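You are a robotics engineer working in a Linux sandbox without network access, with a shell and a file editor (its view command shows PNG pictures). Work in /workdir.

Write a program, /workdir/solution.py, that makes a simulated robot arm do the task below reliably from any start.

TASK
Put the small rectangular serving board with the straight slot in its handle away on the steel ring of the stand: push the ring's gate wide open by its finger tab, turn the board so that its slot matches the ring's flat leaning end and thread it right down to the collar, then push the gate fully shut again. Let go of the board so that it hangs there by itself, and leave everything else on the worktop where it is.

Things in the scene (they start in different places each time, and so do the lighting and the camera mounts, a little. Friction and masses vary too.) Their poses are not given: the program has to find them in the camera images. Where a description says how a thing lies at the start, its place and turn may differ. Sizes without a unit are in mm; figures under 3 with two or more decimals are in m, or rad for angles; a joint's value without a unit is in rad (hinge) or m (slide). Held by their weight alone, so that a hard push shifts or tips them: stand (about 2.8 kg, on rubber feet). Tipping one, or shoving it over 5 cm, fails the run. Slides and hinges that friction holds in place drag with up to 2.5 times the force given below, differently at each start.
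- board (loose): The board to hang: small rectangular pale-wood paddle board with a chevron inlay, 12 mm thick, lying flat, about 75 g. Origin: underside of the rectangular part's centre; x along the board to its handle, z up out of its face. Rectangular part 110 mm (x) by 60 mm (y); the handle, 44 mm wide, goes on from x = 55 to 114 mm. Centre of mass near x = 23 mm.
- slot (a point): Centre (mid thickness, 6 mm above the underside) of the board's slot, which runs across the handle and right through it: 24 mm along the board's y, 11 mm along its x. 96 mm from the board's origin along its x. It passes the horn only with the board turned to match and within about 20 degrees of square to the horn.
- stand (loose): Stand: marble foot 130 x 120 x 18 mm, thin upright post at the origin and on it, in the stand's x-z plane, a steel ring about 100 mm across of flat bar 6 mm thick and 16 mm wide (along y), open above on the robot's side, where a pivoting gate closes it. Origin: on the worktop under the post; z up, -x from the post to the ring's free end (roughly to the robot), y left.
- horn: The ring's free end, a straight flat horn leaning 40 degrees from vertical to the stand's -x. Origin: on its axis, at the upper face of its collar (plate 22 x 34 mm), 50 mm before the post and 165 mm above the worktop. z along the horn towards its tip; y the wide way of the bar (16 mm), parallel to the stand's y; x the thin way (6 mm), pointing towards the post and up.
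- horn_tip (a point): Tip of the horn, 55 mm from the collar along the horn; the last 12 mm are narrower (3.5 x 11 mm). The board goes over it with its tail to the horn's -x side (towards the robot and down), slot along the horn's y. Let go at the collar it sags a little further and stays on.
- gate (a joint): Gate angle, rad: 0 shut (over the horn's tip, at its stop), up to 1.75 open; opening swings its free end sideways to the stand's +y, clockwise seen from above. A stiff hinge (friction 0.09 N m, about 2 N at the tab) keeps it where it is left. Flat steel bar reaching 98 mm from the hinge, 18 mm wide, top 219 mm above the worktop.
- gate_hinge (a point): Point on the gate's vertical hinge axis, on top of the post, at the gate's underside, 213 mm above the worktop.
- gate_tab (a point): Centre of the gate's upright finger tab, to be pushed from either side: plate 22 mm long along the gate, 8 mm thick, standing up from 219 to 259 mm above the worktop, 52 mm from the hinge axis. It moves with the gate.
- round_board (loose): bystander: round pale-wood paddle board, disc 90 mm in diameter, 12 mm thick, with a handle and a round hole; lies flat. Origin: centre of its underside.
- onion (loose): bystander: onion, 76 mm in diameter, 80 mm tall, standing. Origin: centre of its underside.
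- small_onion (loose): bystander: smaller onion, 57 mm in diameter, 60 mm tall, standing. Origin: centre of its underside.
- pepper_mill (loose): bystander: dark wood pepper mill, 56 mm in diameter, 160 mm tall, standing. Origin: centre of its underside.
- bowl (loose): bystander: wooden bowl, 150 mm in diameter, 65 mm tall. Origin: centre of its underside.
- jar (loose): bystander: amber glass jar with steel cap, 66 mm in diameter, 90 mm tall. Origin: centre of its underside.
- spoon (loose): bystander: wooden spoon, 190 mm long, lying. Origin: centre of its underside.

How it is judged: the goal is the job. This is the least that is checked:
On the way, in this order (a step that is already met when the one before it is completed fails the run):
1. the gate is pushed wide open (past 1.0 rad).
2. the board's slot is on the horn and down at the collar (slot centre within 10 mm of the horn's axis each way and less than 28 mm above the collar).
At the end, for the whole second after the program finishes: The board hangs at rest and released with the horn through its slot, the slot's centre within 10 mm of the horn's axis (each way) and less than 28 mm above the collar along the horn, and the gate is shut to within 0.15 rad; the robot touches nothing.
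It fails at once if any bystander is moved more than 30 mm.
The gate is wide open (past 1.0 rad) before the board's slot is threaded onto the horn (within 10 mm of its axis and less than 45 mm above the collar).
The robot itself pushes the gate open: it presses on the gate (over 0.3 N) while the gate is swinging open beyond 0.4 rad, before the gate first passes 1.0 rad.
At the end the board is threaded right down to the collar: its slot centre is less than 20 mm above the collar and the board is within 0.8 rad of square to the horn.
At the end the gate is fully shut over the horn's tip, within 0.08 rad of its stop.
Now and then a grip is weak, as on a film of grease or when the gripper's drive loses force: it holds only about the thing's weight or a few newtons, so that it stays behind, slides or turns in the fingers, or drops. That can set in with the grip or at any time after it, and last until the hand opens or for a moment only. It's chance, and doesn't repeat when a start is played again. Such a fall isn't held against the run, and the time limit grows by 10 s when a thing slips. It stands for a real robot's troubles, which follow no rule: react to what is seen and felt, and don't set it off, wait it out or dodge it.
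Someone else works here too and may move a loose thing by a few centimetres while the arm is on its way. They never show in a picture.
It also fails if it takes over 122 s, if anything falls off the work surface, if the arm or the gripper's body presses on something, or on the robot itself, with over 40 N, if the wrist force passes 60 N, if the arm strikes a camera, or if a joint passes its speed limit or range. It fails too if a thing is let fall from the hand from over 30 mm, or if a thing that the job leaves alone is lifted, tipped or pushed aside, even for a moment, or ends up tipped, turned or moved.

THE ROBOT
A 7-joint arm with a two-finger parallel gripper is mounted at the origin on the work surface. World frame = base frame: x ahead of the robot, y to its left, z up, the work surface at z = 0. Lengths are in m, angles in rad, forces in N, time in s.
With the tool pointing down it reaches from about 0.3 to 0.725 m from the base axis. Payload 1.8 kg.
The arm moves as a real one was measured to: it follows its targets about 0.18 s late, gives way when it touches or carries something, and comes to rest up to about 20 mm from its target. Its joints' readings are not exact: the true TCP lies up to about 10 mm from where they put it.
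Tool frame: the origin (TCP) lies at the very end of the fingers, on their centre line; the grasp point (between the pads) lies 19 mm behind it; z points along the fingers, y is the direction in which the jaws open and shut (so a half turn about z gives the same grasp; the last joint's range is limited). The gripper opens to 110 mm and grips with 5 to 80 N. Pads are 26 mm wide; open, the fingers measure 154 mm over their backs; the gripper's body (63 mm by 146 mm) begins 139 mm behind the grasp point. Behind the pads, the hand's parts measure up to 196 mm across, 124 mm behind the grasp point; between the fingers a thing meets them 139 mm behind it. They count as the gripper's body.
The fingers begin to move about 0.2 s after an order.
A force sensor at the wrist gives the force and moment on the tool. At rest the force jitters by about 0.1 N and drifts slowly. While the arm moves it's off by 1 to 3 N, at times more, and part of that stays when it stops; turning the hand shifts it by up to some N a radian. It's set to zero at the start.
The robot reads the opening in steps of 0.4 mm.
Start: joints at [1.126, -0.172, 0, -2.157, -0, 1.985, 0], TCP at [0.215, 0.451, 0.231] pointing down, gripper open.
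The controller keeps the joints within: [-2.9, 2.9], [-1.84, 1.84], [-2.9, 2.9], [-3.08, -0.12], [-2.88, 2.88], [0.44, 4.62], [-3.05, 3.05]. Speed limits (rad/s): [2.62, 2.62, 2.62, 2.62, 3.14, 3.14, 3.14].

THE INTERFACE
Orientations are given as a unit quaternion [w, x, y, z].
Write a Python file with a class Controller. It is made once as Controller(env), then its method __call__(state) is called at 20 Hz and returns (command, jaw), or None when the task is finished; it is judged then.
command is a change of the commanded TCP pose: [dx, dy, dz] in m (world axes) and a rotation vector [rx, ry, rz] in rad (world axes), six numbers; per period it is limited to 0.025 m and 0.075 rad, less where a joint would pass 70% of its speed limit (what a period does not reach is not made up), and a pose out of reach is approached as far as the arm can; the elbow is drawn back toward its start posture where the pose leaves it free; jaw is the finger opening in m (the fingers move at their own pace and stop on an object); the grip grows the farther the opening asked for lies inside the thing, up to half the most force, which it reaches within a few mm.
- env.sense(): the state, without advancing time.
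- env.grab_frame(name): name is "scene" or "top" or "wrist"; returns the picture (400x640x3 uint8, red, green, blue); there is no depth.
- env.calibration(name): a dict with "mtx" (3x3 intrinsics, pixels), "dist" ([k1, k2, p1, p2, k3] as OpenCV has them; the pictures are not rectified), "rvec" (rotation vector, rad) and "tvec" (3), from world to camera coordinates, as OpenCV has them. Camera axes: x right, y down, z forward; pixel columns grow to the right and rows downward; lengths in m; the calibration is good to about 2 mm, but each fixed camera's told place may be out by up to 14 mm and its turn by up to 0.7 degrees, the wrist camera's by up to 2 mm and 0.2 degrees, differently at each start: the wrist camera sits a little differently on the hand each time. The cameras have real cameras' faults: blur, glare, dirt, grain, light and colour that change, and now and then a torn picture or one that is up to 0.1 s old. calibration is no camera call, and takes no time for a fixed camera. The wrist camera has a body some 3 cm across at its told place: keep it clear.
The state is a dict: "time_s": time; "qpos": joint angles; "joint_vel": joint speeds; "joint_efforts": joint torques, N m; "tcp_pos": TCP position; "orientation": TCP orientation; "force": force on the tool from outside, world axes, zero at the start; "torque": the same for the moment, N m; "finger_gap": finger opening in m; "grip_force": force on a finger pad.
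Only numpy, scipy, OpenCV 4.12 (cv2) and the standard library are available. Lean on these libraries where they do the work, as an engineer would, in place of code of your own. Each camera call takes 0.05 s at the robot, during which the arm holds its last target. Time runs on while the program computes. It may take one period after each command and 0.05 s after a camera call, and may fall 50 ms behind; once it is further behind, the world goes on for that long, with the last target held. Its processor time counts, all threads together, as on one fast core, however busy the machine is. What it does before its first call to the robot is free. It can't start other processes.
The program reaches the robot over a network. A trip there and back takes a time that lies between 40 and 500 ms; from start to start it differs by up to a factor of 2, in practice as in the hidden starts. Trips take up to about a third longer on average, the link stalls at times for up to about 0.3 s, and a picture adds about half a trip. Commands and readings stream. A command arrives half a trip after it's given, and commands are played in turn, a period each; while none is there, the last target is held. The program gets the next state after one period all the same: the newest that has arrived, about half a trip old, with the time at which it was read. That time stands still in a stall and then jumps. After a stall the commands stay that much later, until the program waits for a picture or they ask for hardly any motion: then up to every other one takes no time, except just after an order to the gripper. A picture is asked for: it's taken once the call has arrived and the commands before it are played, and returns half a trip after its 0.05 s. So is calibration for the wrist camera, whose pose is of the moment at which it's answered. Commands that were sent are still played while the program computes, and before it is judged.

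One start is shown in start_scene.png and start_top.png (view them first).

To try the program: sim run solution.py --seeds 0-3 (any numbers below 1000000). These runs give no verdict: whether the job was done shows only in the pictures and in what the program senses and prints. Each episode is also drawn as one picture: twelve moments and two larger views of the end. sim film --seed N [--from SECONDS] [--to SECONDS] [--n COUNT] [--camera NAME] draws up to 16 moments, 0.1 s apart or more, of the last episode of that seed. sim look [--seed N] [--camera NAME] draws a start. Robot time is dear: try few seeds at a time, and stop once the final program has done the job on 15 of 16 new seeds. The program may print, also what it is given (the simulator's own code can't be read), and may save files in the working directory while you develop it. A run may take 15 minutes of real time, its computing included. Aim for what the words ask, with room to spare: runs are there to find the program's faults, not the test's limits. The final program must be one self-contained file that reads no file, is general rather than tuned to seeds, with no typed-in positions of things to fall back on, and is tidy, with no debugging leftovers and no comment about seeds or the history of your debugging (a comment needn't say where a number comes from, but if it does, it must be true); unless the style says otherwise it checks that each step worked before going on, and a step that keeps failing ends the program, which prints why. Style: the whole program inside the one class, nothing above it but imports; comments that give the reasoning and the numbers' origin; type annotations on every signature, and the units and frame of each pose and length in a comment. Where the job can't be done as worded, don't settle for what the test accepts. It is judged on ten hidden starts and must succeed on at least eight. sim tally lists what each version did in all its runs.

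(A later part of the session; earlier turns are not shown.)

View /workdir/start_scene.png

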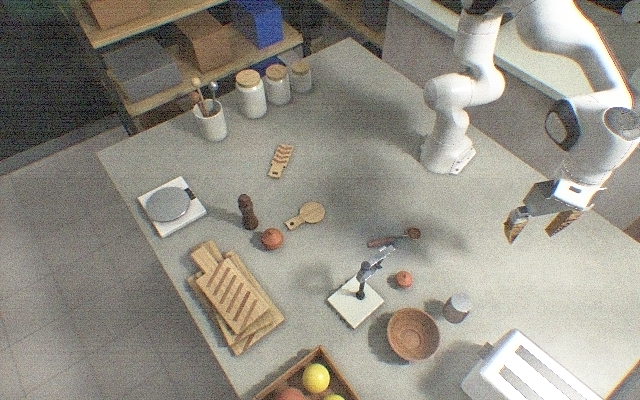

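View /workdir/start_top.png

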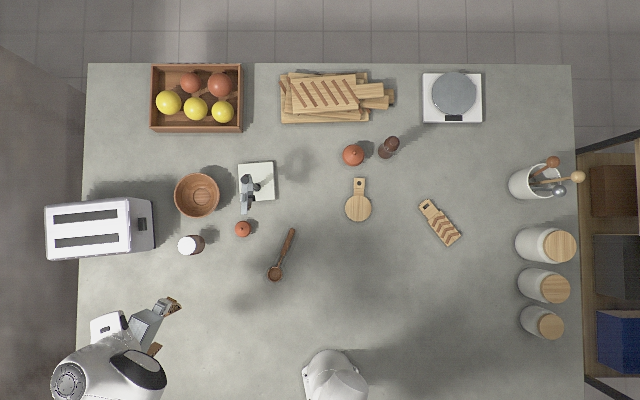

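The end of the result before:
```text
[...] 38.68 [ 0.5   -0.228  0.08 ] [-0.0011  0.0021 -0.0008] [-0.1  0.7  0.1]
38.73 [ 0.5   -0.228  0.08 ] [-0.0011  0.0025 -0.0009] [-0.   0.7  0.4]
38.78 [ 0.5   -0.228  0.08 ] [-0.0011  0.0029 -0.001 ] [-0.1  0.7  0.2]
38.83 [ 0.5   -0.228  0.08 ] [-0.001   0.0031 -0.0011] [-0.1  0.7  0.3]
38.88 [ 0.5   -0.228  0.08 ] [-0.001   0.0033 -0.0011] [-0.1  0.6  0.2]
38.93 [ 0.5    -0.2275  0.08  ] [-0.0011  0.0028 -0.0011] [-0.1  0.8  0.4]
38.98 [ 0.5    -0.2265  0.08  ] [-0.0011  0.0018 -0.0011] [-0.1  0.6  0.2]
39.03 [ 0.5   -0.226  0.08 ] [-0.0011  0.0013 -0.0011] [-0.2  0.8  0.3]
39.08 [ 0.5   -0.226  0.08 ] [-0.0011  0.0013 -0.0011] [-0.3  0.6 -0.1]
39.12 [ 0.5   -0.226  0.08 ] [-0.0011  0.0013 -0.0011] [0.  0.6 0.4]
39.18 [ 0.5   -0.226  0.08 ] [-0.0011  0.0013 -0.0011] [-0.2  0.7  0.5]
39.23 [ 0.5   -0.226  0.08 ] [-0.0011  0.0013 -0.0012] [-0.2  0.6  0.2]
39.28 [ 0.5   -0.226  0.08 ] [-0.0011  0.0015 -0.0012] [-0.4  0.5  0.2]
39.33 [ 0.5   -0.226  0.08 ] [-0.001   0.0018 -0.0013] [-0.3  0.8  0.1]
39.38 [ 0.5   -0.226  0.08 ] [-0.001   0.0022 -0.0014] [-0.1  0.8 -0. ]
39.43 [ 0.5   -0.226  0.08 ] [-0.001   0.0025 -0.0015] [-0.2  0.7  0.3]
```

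```bash
cd /workdir; cat > a2.py <<'E'
exec(open('a1.py').read().split("pts={")[0])
# single-view pose from known corners, then back-projection of the unknown ones
def pose(i,obj,uv,x0):
    c=W[i][2]
    def f(x):
        X=R.from_rotvec(x[:3]).apply(obj(x))+x[3:6]
        return (P(i,X)-np.array([px(i,*u) for u in uv])).ravel()
    r=least_squares(f,x0); return r.x,r.fun
def obj(x):
    g=R.from_euler('z',-x[7]); fx=x[6]
    return np.vstack([[[fx+.065,.06,.018],[fx-.065,.06,.018],[fx-.065,-.06,.018]],g.apply([[-.098,-.009,.219],[-.098,-.009,.213],[-.098,.009,.219],[-.063,-.004,.259],[-.041,-.004,.259],[-.041,-.004,.219],[-.063,-.004,.219]])])
uv=[(632,1331),(380,1336),(388,1562),(168,1021),(170,1042),(178,992),(289,850),(386,855),(387,1016),(301,1013)]
x,f=pose(4,obj,uv,[0,0,.26,.55,.26,0,.02,0.05]); print(x,f.round(1))
c=W[4][2]; Rm=R.from_rotvec(c['rvec']).as_matrix(); o=-Rm.T@c['tvec']; Rs=R.from_rotvec(x[:3]); o=Rs.inv().apply(o-x[3:6])
def bp(u,v,ax,val):
    d=Rs.inv().apply(Rm.T@np.linalg.solve(c['mtx'],[*px(4,u,v),1])); return ((o+d*(val-o[ax])/d[ax])*1000).round(1)
for u in [(370,1240),(412,1266),(466,1268),(523,1265),(580,1235),(602,1180),(596,1120),(217,1075),(250,1112),(262,1097)]: print(u,bp(*u,1,-.008))
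for u in [(544,1005),(498,1003),(590,1007),(508,1060),(575,1060),(481,1428),(452,1428),(483,1290),(521,1290)]: print(u,bp(*u,1,0))
for u in [(337,1236),(342,1243),(386,1198),(391,1204)]: print(u,bp(*u,1,-.017))
# board
c=W[7][2]
def pb(u,v): return np.array([(u-800+.5)/(800/132)-.5+214,(v-800+.5)/(800/132)-.5+104])
H=cv2.getPerspectiveTransform(np.float32([pb(1160,1048),pb(1361,1212),pb(897,1386),pb(1404,1046)]),np.float32([[55,30],[55,-30],[-55,30],[90.5,-12]]))
ok,rv,tv=cv2.solvePnP(np.float32([[55,30,0],[55,-30,0],[-55,30,0],[90.5,-12,0],[101.5,12,0],[101.5,-12,0],[90.5,12,0]]),np.float32([pb(1160,1048),pb(1361,1212),pb(897,1386),pb(1404,1046),pb(1353,950),pb(1428,1014),pb(1327,983)]),c['mtx'],None,flags=cv2.SOLVEPNP_SQPNP)
gx,gy=np.meshgrid(np.arange(-70,130,.125),np.arange(45,-45,-.125))
uv=cv2.projectPoints(np.c_[gx.ravel(),gy.ravel(),0*gx.ravel()],rv,tv,c['mtx'],None)[0].reshape(*gx.shape,2).astype('f4')
im=cv2.remap(W[8][1][...,::-1].copy(),uv[...,0],uv[...,1],cv2.INTER_CUBIC); im=np.uint8(255*np.clip(im/150,0,1)**.8)
for X in range(-70,130,10): cv2.line(im,((X+70)*8,0),((X+70)*8,720),(255,0,0),1); cv2.putText(im,str(X),((X+70)*8,15),0,.5,(0,0,255))
for Y in range(-40,45,10): cv2.line(im,(0,(45-Y)*8),(1600,(45-Y)*8),(255,0,0),1)
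cv2.imwrite('m.png',im)
E
python3 a2.py
```

View /workdir/m.png

```text
[-0.0416  0.0085  0.2771  0.5433  0.2562 -0.0075  0.0251  0.0753] [-0.1  0.2 -0.1  0.4  0.2 -0.7 -0.4  0.2  0.2  0.3  0.7 -0.6  0.1 -0.4 -0.1 -0.9 -0.7  0.8  0.2  0.9]
(370, 1240) [-45.6  -8.  146.7]
(412, 1266) [-31.3  -8.  134.4]
(466, 1268) [-12.7  -8.  133. ]
(523, 1265) [  7.   -8.  133.9]
(580, 1235) [ 24.1  -8.  147.3]
(602, 1180) [ 26.5  -8.  170. ]
(596, 1120) [ 20.   -8.  191.8]
(217, 1075) [-86.4  -8.  207.3]
(250, 1112) [-78.9  -8.  195.7]
(262, 1097) [-75.1  -8.  200.4]
(544, 1005) [  1.2   0.  222.2]
(498, 1003) [-11.1   0.  222.9]
(590, 1007) [ 13.7   0.  221.6]
(508, 1060) [ -6.4   0.  206.4]
(575, 1060) [ 12.7   0.  206.2]
(481, 1428) [ 4.6  0.  22.7]
(452, 1428) [-8.7  0.  23.3]
(483, 1290) [ -3.8  -0.  113.6]
(521, 1290) [ 10.4   0.  113.2]
(337, 1236) [-56.  -17.  156.8]
(342, 1243) [-54.6 -17.  153.8]
(386, 1198) [-40.9 -17.  171.6]
(391, 1204) [-39.4 -17.  169.2]
```

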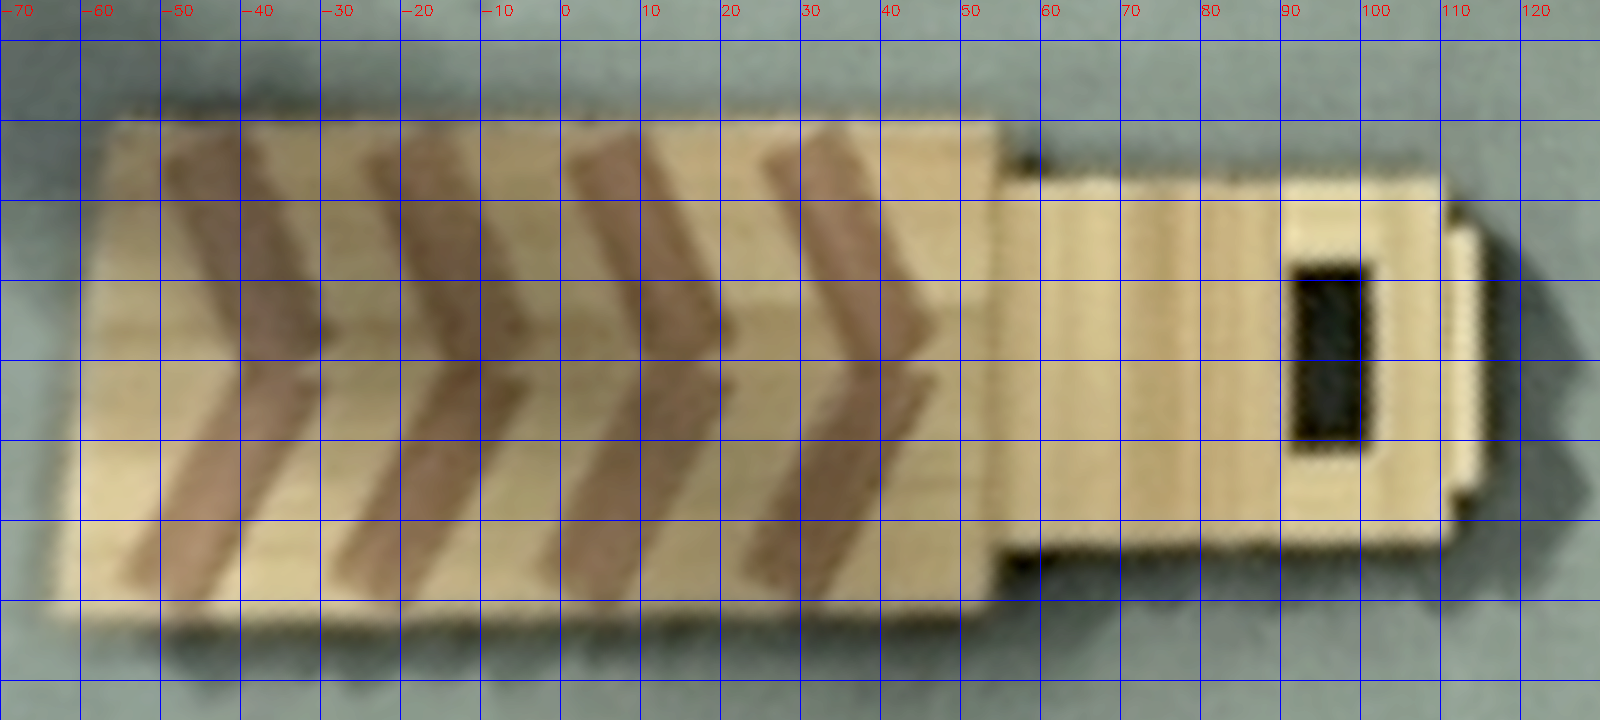

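```bash
cd /workdir; cat > vis.py <<'E'
from collections.abc import Generator, Sequence
from types import SimpleNamespace
from typing import Any

import cv2
import numpy as np
from scipy.spatial.transform import Rotation


class Controller:
    UP = np.array([0.0, 0.0, 1.0])

    @staticmethod
    def _pose(xyz=(0, 0, 0), yaw=0.0, pitch=0.0):
        pose = np.eye(4)
        pose[:3, :3] = Rotation.from_euler("ZY", [yaw, pitch]).as_matrix()
        pose[:3, 3] = xyz
        return pose

    @staticmethod
    def _apply(pose, points):
        return np.asarray(points) @ pose[:3, :3].T + pose[:3, 3]

    @staticmethod
    def _rectangle(x0, x1, half_y):
        return np.array([[x0, -half_y], [x1, -half_y], [x1, half_y], [x0, half_y]])

    @staticmethod
    def _edge(a, b, face1, face2, smooth=False):
        length = np.linalg.norm(b - a)
        count = max(1, round(length / 0.003))
        points = a + np.outer((np.arange(count) + 0.5) / count, b - a)
        return np.c_[points, np.tile(np.r_[(b - a) / length, face1, face2, smooth], (count, 1))]

    def _prism(self, outline, z0, z1, pose=np.eye(4), round_=False):
        low, high = (np.c_[outline, np.full(len(outline), z)] for z in (z0, z1))
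        sides = np.cross(np.roll(low, -1, 0) - low, self.UP)
        sides /= np.linalg.norm(sides, axis=1, keepdims=True)
        rows = []
        for i in range(len(outline)):
            rows += [self._edge(high[i - 1], high[i], self.UP, sides[i - 1]),
                     self._edge(low[i - 1], low[i], -self.UP, sides[i - 1]),
                     self._edge(low[i], high[i], sides[i - 1], sides[i], round_)]
        return self._moved(np.vstack(rows), pose)

    @staticmethod
    def _moved(edges, pose):
        moved = edges.copy()
        moved[:, :12] = (edges[:, :12].reshape(-1, 3) @ pose[:3, :3].T).reshape(-1, 12)
        moved[:, :3] += pose[:3, 3]
        return moved

    def _stand_model(self, foot=.025, hub=(.012,.211,.222), neck=(.009,.203), post=.007):
        horn = self.horn
        same = np.eye(4)
        box = self._rectangle
        turn = np.arange(24) * np.pi / 12
        disc = np.c_[np.cos(turn), np.sin(turn)]
        parts = [(box(foot-0.065, foot+0.065, 0.060), 0.002, 0.018, same, False),
                 (box(-0.011, 0.011, 0.017), -0.004, 0.0, horn, False),
                 (box(-0.003, 0.003, 0.008), 0.0, 0.043, horn, False),
                 (box(-0.00175, 0.00175, 0.0055), 0.043, 0.055, horn, False),
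                 (disc * post, 0.024, 0.130, same, False),
                 (disc * hub[0], hub[1], hub[2], same, False),
                 (box(-0.098, -0.009, 0.009), 0.213, 0.219, same, True),
                 (box(-0.063, -0.041, 0.004), 0.219, 0.259, same, True)]
        edges = [self._prism(o, z0, z1, pose, len(o) > 4) for o, z0, z1, pose, _ in parts]
        solids = [(pose, np.r_[o.min(0), z0], np.r_[o.max(0), z1], gate) for o, z0, z1, pose, gate in parts]
        return SimpleNamespace(edges=np.vstack(edges), solids=solids, pivot=np.array([0.0, 0.0, 0.2]),
                               on_gate=np.concatenate([np.full(len(e), p[4]) for e, p in zip(edges, parts)]))

    def _board_model(self, inlay=True, x0=-.0365, pitch=.025, w=.0053, slope=.5, step=.110, hy=.016):
        half = np.array([[-0.055, -0.030], [0.055, -0.030], [0.055, -0.022], [step, -0.022], [step, -hy], [0.114, -hy]])
        outline = np.vstack([half, half[::-1] * [1, -1]])
        slot = self._rectangle(0.0905, 0.1015, 0.012)
        stripes = [np.array([[x - w, 0.003], [x + w, 0.003], [x + w - .021*slope, 0.024], [x - w - .021*slope, 0.024]]) * [1, side]
                   for x in x0 + pitch * np.arange(4) for side in (1, -1)] if inlay else []
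        edges = [self._prism(outline, 0.0, 0.012), self._prism(slot[::-1], 0.0, 0.012)]
        edges += [self._edge(np.r_[s[i], 0.012], np.r_[s[j], 0.012], self.UP, self.UP) for s in stripes for i, j in ((0, 3), (1, 2))]
        edges = np.vstack(edges)
        solids = [(np.eye(4), np.array([a, c, 0.0]), np.array([b, d, 0.012]), False) for a, b, c, d in
                  [(-0.055, 0.055, -0.03, 0.03), (0.05, 0.0905, -0.022, 0.022), (0.1015, step, -0.022, 0.022), (0.1015, .114, -hy, hy),
                   (0.05, step, 0.012, 0.022), (0.05, step, -0.022, -0.012)]]
        return SimpleNamespace(edges=edges, solids=solids, pivot=np.array([0.03, 0.0, 0.006]), on_gate=np.zeros(len(edges), bool),
                               outline=outline, slot=slot, stripes=stripes)

    def _make_view(self, image, cal, camera=None):
        mtx = np.asarray(cal["mtx"], float)
        if np.any(cal["dist"]):
            image = cv2.undistort(image, mtx, np.asarray(cal["dist"], float))
        if camera is None:
            camera = np.eye(4)
            camera[:3, :3] = cv2.Rodrigues(np.asarray(cal["rvec"], float))[0]
            camera[:3, 3] = np.ravel(cal["tvec"])
            camera = np.linalg.inv(camera)
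        log = np.log(cv2.GaussianBlur(image.astype(np.float32), (0, 0), 0.6) + 10)
        noise = float(np.median(np.linalg.norm(log[1:300:4, ::4] - log[:299:4, ::4], axis=2)))
        return SimpleNamespace(log=log, eye=camera[:3, 3], matrix=mtx @ np.linalg.inv(camera)[:3], weak=max(0.03, noise),
                               free=np.pad(np.ones((image.shape[0] - 8, image.shape[1] - 8), np.uint8), 4), maps=None)

    @staticmethod
    def _project(view, points):
        ray = points @ view.matrix[:, :3].T + view.matrix[:, 3]
        return ray[..., :2] / np.maximum(ray[..., 2:], 0.01)

    def _hide(self, view, points):
        cv2.fillConvexPoly(view.free, cv2.convexHull(np.int32(np.round(self._project(view, points)))), 0)

    def _hide_hand(self, view, tool, gap):
        for side in (1, -1):
            finger = [[x, side * (gap / 2 + y), z] for x in (-0.016, 0.016)
                      for y, z in ((-0.004, 0.003), (0.007, 0.003), (-0.004, -0.16), (0.05, -0.11), (0.05, -0.16))]
            self._hide(view, self._apply(tool, finger))
        self._hide(view, self._apply(tool, [[x, y, -0.155] for x in (-0.1, 0.035) for y in (-0.2, 0.2)]))

    def _visible(self, view, model, pose, gate):
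        """world edges + gate flags of those that face the camera"""
        swing = self._pose(yaw=-gate)
        edges = np.where(model.on_gate[:, None], self._moved(model.edges, swing), model.edges)
        eye = self._apply(np.linalg.inv(pose), view.eye)
        sight = eye - edges[:, :3]
        sight /= np.linalg.norm(sight, axis=1, keepdims=True)
        front1, front2 = (np.sum(sight * edges[:, k:k + 3], 1) for k in (6, 9))
        seen = np.where(edges[:, 12] > 0, (front1 > 0) != (front2 > 0), np.maximum(front1, front2) > 0.1)
        seen &= np.abs(np.sum(sight * edges[:, 3:6], 1)) < 0.93
        index = np.flatnonzero(seen)
        for frame, low, high, on_gate in model.solids:
            inverse = np.linalg.inv(swing @ frame if on_gate else frame)
            start, ray = self._apply(inverse, edges[index, :3]), sight[index] @ inverse[:3, :3].T + 1e-12
            a, b = (low + 0.0003 - start) / ray, (high - 0.0003 - start) / ray
            enter, leave = np.minimum(a, b).max(1), np.maximum(a, b).min(1)
            index = index[(leave < np.maximum(enter, 0)) | ((edges[index, 12] > 0) & (enter < 0.002))|((enter<0)&(high[0]-low[0]==high[1]-low[1]))]
        return index

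    def _place(self, model, index, pose, gate):
        edges = model.edges[index]
        edges = np.where(model.on_gate[index, None], self._moved(edges, self._pose(yaw=-gate)), edges)
        return self._moved(edges, pose)

    def _normals(self, view, edges):
        pixel = self._project(view, edges[:, :3])
        along = self._project(view, edges[:, :3] + 1e-4 * edges[:, 3:6]) - pixel
        along /= np.linalg.norm(along, axis=1, keepdims=True) + 1e-12
        return pixel, along, along[:, ::-1] * [1, -1]

    @staticmethod
    def _sample(image, pixels, method=cv2.INTER_LINEAR):
        return cv2.remap(image, np.float32(pixels), None, method)

    def _fit(self, view, model, start, gate, spread, widths=(3, 2, 1.5, 1, 0.7, 0.7)):
        """spread: xy, z, tilt, yaw, gate"""
        pose, total = start.copy(), np.zeros(7)
        prior = np.diag(np.asarray(spread, float)[[0, 0, 1, 2, 2, 3, 4]] ** -2.0)
        for round_, width in enumerate(widths):
            if round_ % 3 == 0:
                index = self._visible(view, model, pose, gate)
            edges = self._place(model, index, pose, gate)
            pixel, along, across = self._normals(view, edges)
            if len(index) < 30:
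                return SimpleNamespace(pose=pose, gate=gate, score=0.0, gate_score=0.0)
            free = self._sample(view.free, pixel[None], cv2.INTER_NEAREST)[0] > 0
            offsets = np.arange(-np.ceil(2 * width + 1.5), np.ceil(2 * width + 1.5) + 0.1, 0.5)
            line = pixel[:, None] + offsets[:, None] * across[:, None]
            profile = sum(self._sample(view.log, line + k * along[:, None]) for k in (-1, 0, 1)) / 3
            slope = np.linalg.norm(profile[:, 2:] - profile[:, :-2], axis=2)
            left, mid, right = slope[:, :-2], slope[:, 1:-1], slope[:, 2:]
            peak = (mid >= left) & (mid > right)
            where = offsets[2:-2] + 0.25 * (right - left) / np.maximum(2 * mid - left - right, 1e-6)
            strength = peak * mid ** 2 / (mid ** 2 + (2 * view.weak) ** 2)
            best = np.arange(len(index)), np.argmax(strength * np.exp(-0.5 * (where / width) ** 2), 1)
            miss, strength = where[best] * peak[best], strength[best] * free
            pivot = self._apply(pose, model.pivot)
            arm = edges[:, :3] - pivot
            depth = edges[:, :3] @ view.matrix[2, :3] + view.matrix[2, 3]
            pull = (across @ view.matrix[:2, :3] - np.sum(across * pixel, 1)[:, None] * view.matrix[2, :3]) / depth[:, None]
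            turn = np.cross(arm, pull)
            jacobian = np.c_[pull, turn, -(turn @ pose[:3, 2]) * model.on_gate[index]]
            step = np.zeros(7)
            for _ in range(4):
                weight = 0.5 * strength / (1 + ((miss - jacobian @ step) / width) ** 2) ** 2
                info = jacobian.T @ (weight[:, None] * jacobian) + prior
                step = np.linalg.solve(info, jacobian.T @ (weight * miss) - prior @ total)
            total += step
            change = np.eye(4)
            change[:3, :3] = cv2.Rodrigues(step[3:6])[0]
            change[:3, 3] = pivot + step[:3] - change[:3, :3] @ pivot
            pose, gate = change @ pose, gate + step[6]
        match = strength * np.exp(-0.5 * ((miss - jacobian @ step) / 0.6) ** 2)
        on_gate = model.on_gate[index]
        return SimpleNamespace(pose=pose, gate=gate, score=match.sum() / max(free.sum(), 0.4*len(free)), gate_score=match[on_gate].sum() / max(free[on_gate].sum(), 20),
                               dbg=(pixel[free], match[free],(miss - jacobian @ step)[free],index[free]),info=info)

    def _support(self, view, model, poses, gate, only_gate=False):
        """edge support for many poses near poses[0]"""
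        if view.maps is None:
            dx, dy = (cv2.Sobel(view.log, -1, a, 1 - a, scale=0.125) for a in (1, 0))
            xx, yy, xy = (cv2.transform(m, np.ones((1, 3))) for m in (dx * dx, dy * dy, dx * dy))
            maps = []
            for angle in np.arange(8) * np.pi / 8:
                c, s = float(np.cos(angle)), float(np.sin(angle))
                across, along = c * c * xx + 2 * c * s * xy + s * s * yy, s * s * xx - 2 * c * s * xy + c * c * yy
                edge = across / (across + 6 * along + (2 * view.weak) ** 2)
                edge = cv2.GaussianBlur(edge, (0, 0), 1.3) - 0.7*cv2.blur(edge, (15, 15))
                maps.append(edge * view.free)
            view.maps = np.stack(maps)
        index = self._visible(view, model, poses[len(poses) // 2], gate)
        index = index[model.on_gate[index]] if only_gate else index
        edges = self._place(model, index[::max(1, len(index) // 130)], np.eye(4), gate)
        across = self._normals(view, self._moved(edges, poses[len(poses) // 2]))[2]
        layer = np.round(np.arctan2(across[:, 1], across[:, 0]) * 8 / np.pi).astype(int) % 8
        ray = np.float32(view.matrix @ poses).transpose(1, 0, 2) @ np.float32(np.c_[edges[:, :3], np.ones(len(edges))].T)
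        rows, cols = view.free.shape
        u, v = (np.clip(ray[k] / ray[2] + 0.5, 0, size - 1).astype(np.int32) for k, size in ((0, cols), (1, rows)))
        return view.maps.ravel()[(np.int32(layer) * rows + v) * cols + u].mean(1)

    def _search(self, view, model, guess, gate, reach, turn, spread, keep=3):
        found = []
        shifts = np.arange(-round(reach / 0.003), round(reach / 0.003) + 1) * 0.003
        grid = np.stack(np.meshgrid(shifts, shifts, [0.0]), -1).reshape(-1, 3)
        pivot = self._apply(guess, model.pivot)
        for yaw in np.arange(-round(turn / 0.06), round(turn / 0.06) + 1) * 0.06:
            poses = np.tile(self._pose(pivot, yaw) @ self._pose(-pivot) @ guess, (len(grid), 1, 1))
            poses[:, :3, 3] += grid
            support = self._support(view, model, poses, gate)
            found.append((support.max(), poses[support.argmax()]))
        found.sort(key=lambda item: -item[0])
        return max((self._fit(view, model, pose, gate, spread) for _, pose in found[:keep]), key=lambda fit: fit.score)

    def _plan_view(self, view, centre, half, z, cell):
        steps = np.arange(-round(half / cell), round(half / cell) + 1) * cell
        points = np.stack(np.meshgrid(centre[0] + steps, centre[1] + steps, [z]), -1)[:, :, 0]
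        pixels = self._project(view, points)
        log, free = self._sample(view.log, pixels), self._sample(view.free, pixels, cv2.INTER_NEAREST) > 0
        log = (log - np.median(log[free], axis=0)) * free[..., None]
        return points, log
E
cat > t1.py <<'E'
import pickle,time,cv2,numpy as np
from vis import *
np.set_printoptions(precision=4,suppress=True,linewidth=200)
C=Controller(); C.horn=C._pose([-.05,0,.165],0,-np.radians(40))
S=C._stand_model(); B=C._board_model()
log,pics=pickle.load(open('d/p1.pkl','rb'))
W=[p for p in pics if p[0]=='wrist'][1:]
def mk(p):
    v=C._make_view(p[1],p[2]); T=np.eye(4); T[:3,:3]=Rotation.from_quat(p[3]['orientation'],scalar_first=True).as_matrix(); T[:3,3]=p[3]['tcp_pos']; C._hide_hand(v,T,p[3]['finger_gap']); return v
def draw(im,v,f,size=640,half=None):
    px,m=f.dbg[:2]; c=(px.min(0)+px.max(0))/2; h=half or max(px.max(0)-px.min(0))/2+12; k=size/2/h
    A=np.array([[k,0,size/2-k*c[0]],[0,k,size/2-k*c[1]]])
    g=np.uint8(255*np.clip(im[...,::-1]/np.percentile(im,99.5),0,1)**.8); g[v.free==0]//=2
    o=cv2.warpAffine(g,A,(size,size),flags=cv2.INTER_CUBIC)
    for p,s in zip(px@A[:,:2].T+A[:,2],m): cv2.circle(o,tuple(np.int32(p*16)),20,(0,int(255*s),int(255*(1-s))),-1,cv2.LINE_AA,4)
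    return o
if __name__=='__main__':
  out=[]
  for i in range(6):
    t=time.time(); v=mk(W[i]); f=C._search(v,S,C._pose([.56,.28,0],.2),.05,.05,.25,(.02,.01,.02,.1,.1))
    print(i,time.time()-t,v.weak,f.score,f.gate_score,C._apply(f.pose,S.pivot),Rotation.from_matrix(f.pose[:3,:3]).as_euler('ZYX'),f.gate,np.sqrt(np.diag(np.linalg.inv(f.info)))); out.append(draw(W[i][1],v,f))
  for i in range(6,9):
    t=time.time(); v=mk(W[i]); f=C._search(v,B,C._pose([.55,-.23,0],-2.2),0,.05,.25,(.02,.01,.02,.1,.1))
    print(i,time.time()-t,f.score,C._apply(f.pose,B.pivot),Rotation.from_matrix(f.pose[:3,:3]).as_euler('ZYX')); out.append(draw(W[i][1],v,f))
  cv2.imwrite('m.png',np.vstack([np.hstack(out[i:i+3]) for i in range(0,9,3)]))
E
OMP_NUM_THREADS=1 python3 t1.py
```

View /workdir/m.png

```text
0 0.10742068290710449 0.03 0.7788910273750921 0.6925655410748576 [0.5561 0.2602 0.1986] [ 0.2694  0.0082 -0.0133] 0.09033070403355292 [0.0004 0.0005 0.0022 0.0033 0.0034 0.007  0.0098]
1 0.0884249210357666 0.03 0.7862556758715703 0.7046856558540489 [0.5551 0.2606 0.1982] [ 0.2716  0.008  -0.0097] 0.11896527451561738 [0.0004 0.0005 0.0017 0.0031 0.0032 0.0062 0.0083]
2 0.09508705139160156 0.03 0.7487315543163847 0.7012956456217635 [0.5538 0.2653 0.1975] [ 0.2752  0.01   -0.0102] 0.1119766791736791 [0.0004 0.0003 0.0011 0.0022 0.002  0.0045 0.0062]
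3 0.10385322570800781 0.03 0.6027028236195591 0.698011843873807 [0.5496 0.261  0.1926] [ 0.2734  0.0129 -0.027 ] 0.10582841846111693 [0.0003 0.0007 0.0012 0.0033 0.002  0.0056 0.0071]
4 0.12151622772216797 0.03 0.5702059896475982 0.6092600895997824 [0.5461 0.2595 0.1954] [ 0.2921  0.0089 -0.0254] 0.08358231817420879 [0.0003 0.0008 0.0005 0.0039 0.0029 0.0079 0.0114]
5 0.10350632667541504 0.03 0.7251351747600768 0.6630100420122743 [0.5517 0.2585 0.1963] [ 0.2678  0.0162 -0.0196] 0.1010339438310335 [0.0004 0.0006 0.0022 0.0039 0.0038 0.0066 0.0082]
6 0.07414841651916504 0.6824682250176737 [ 0.5468 -0.2763 -0.003 ] [-2.201   0.0086  0.0021]
7 0.08123540878295898 0.6571593880128503 [ 0.5476 -0.2738  0.0064] [-2.2082 -0.012   0.001 ]
8 0.0762472152709961 0.6551393446460428 [ 0.5476 -0.2739  0.0058] [-2.2068 -0.0134  0.0021]
```

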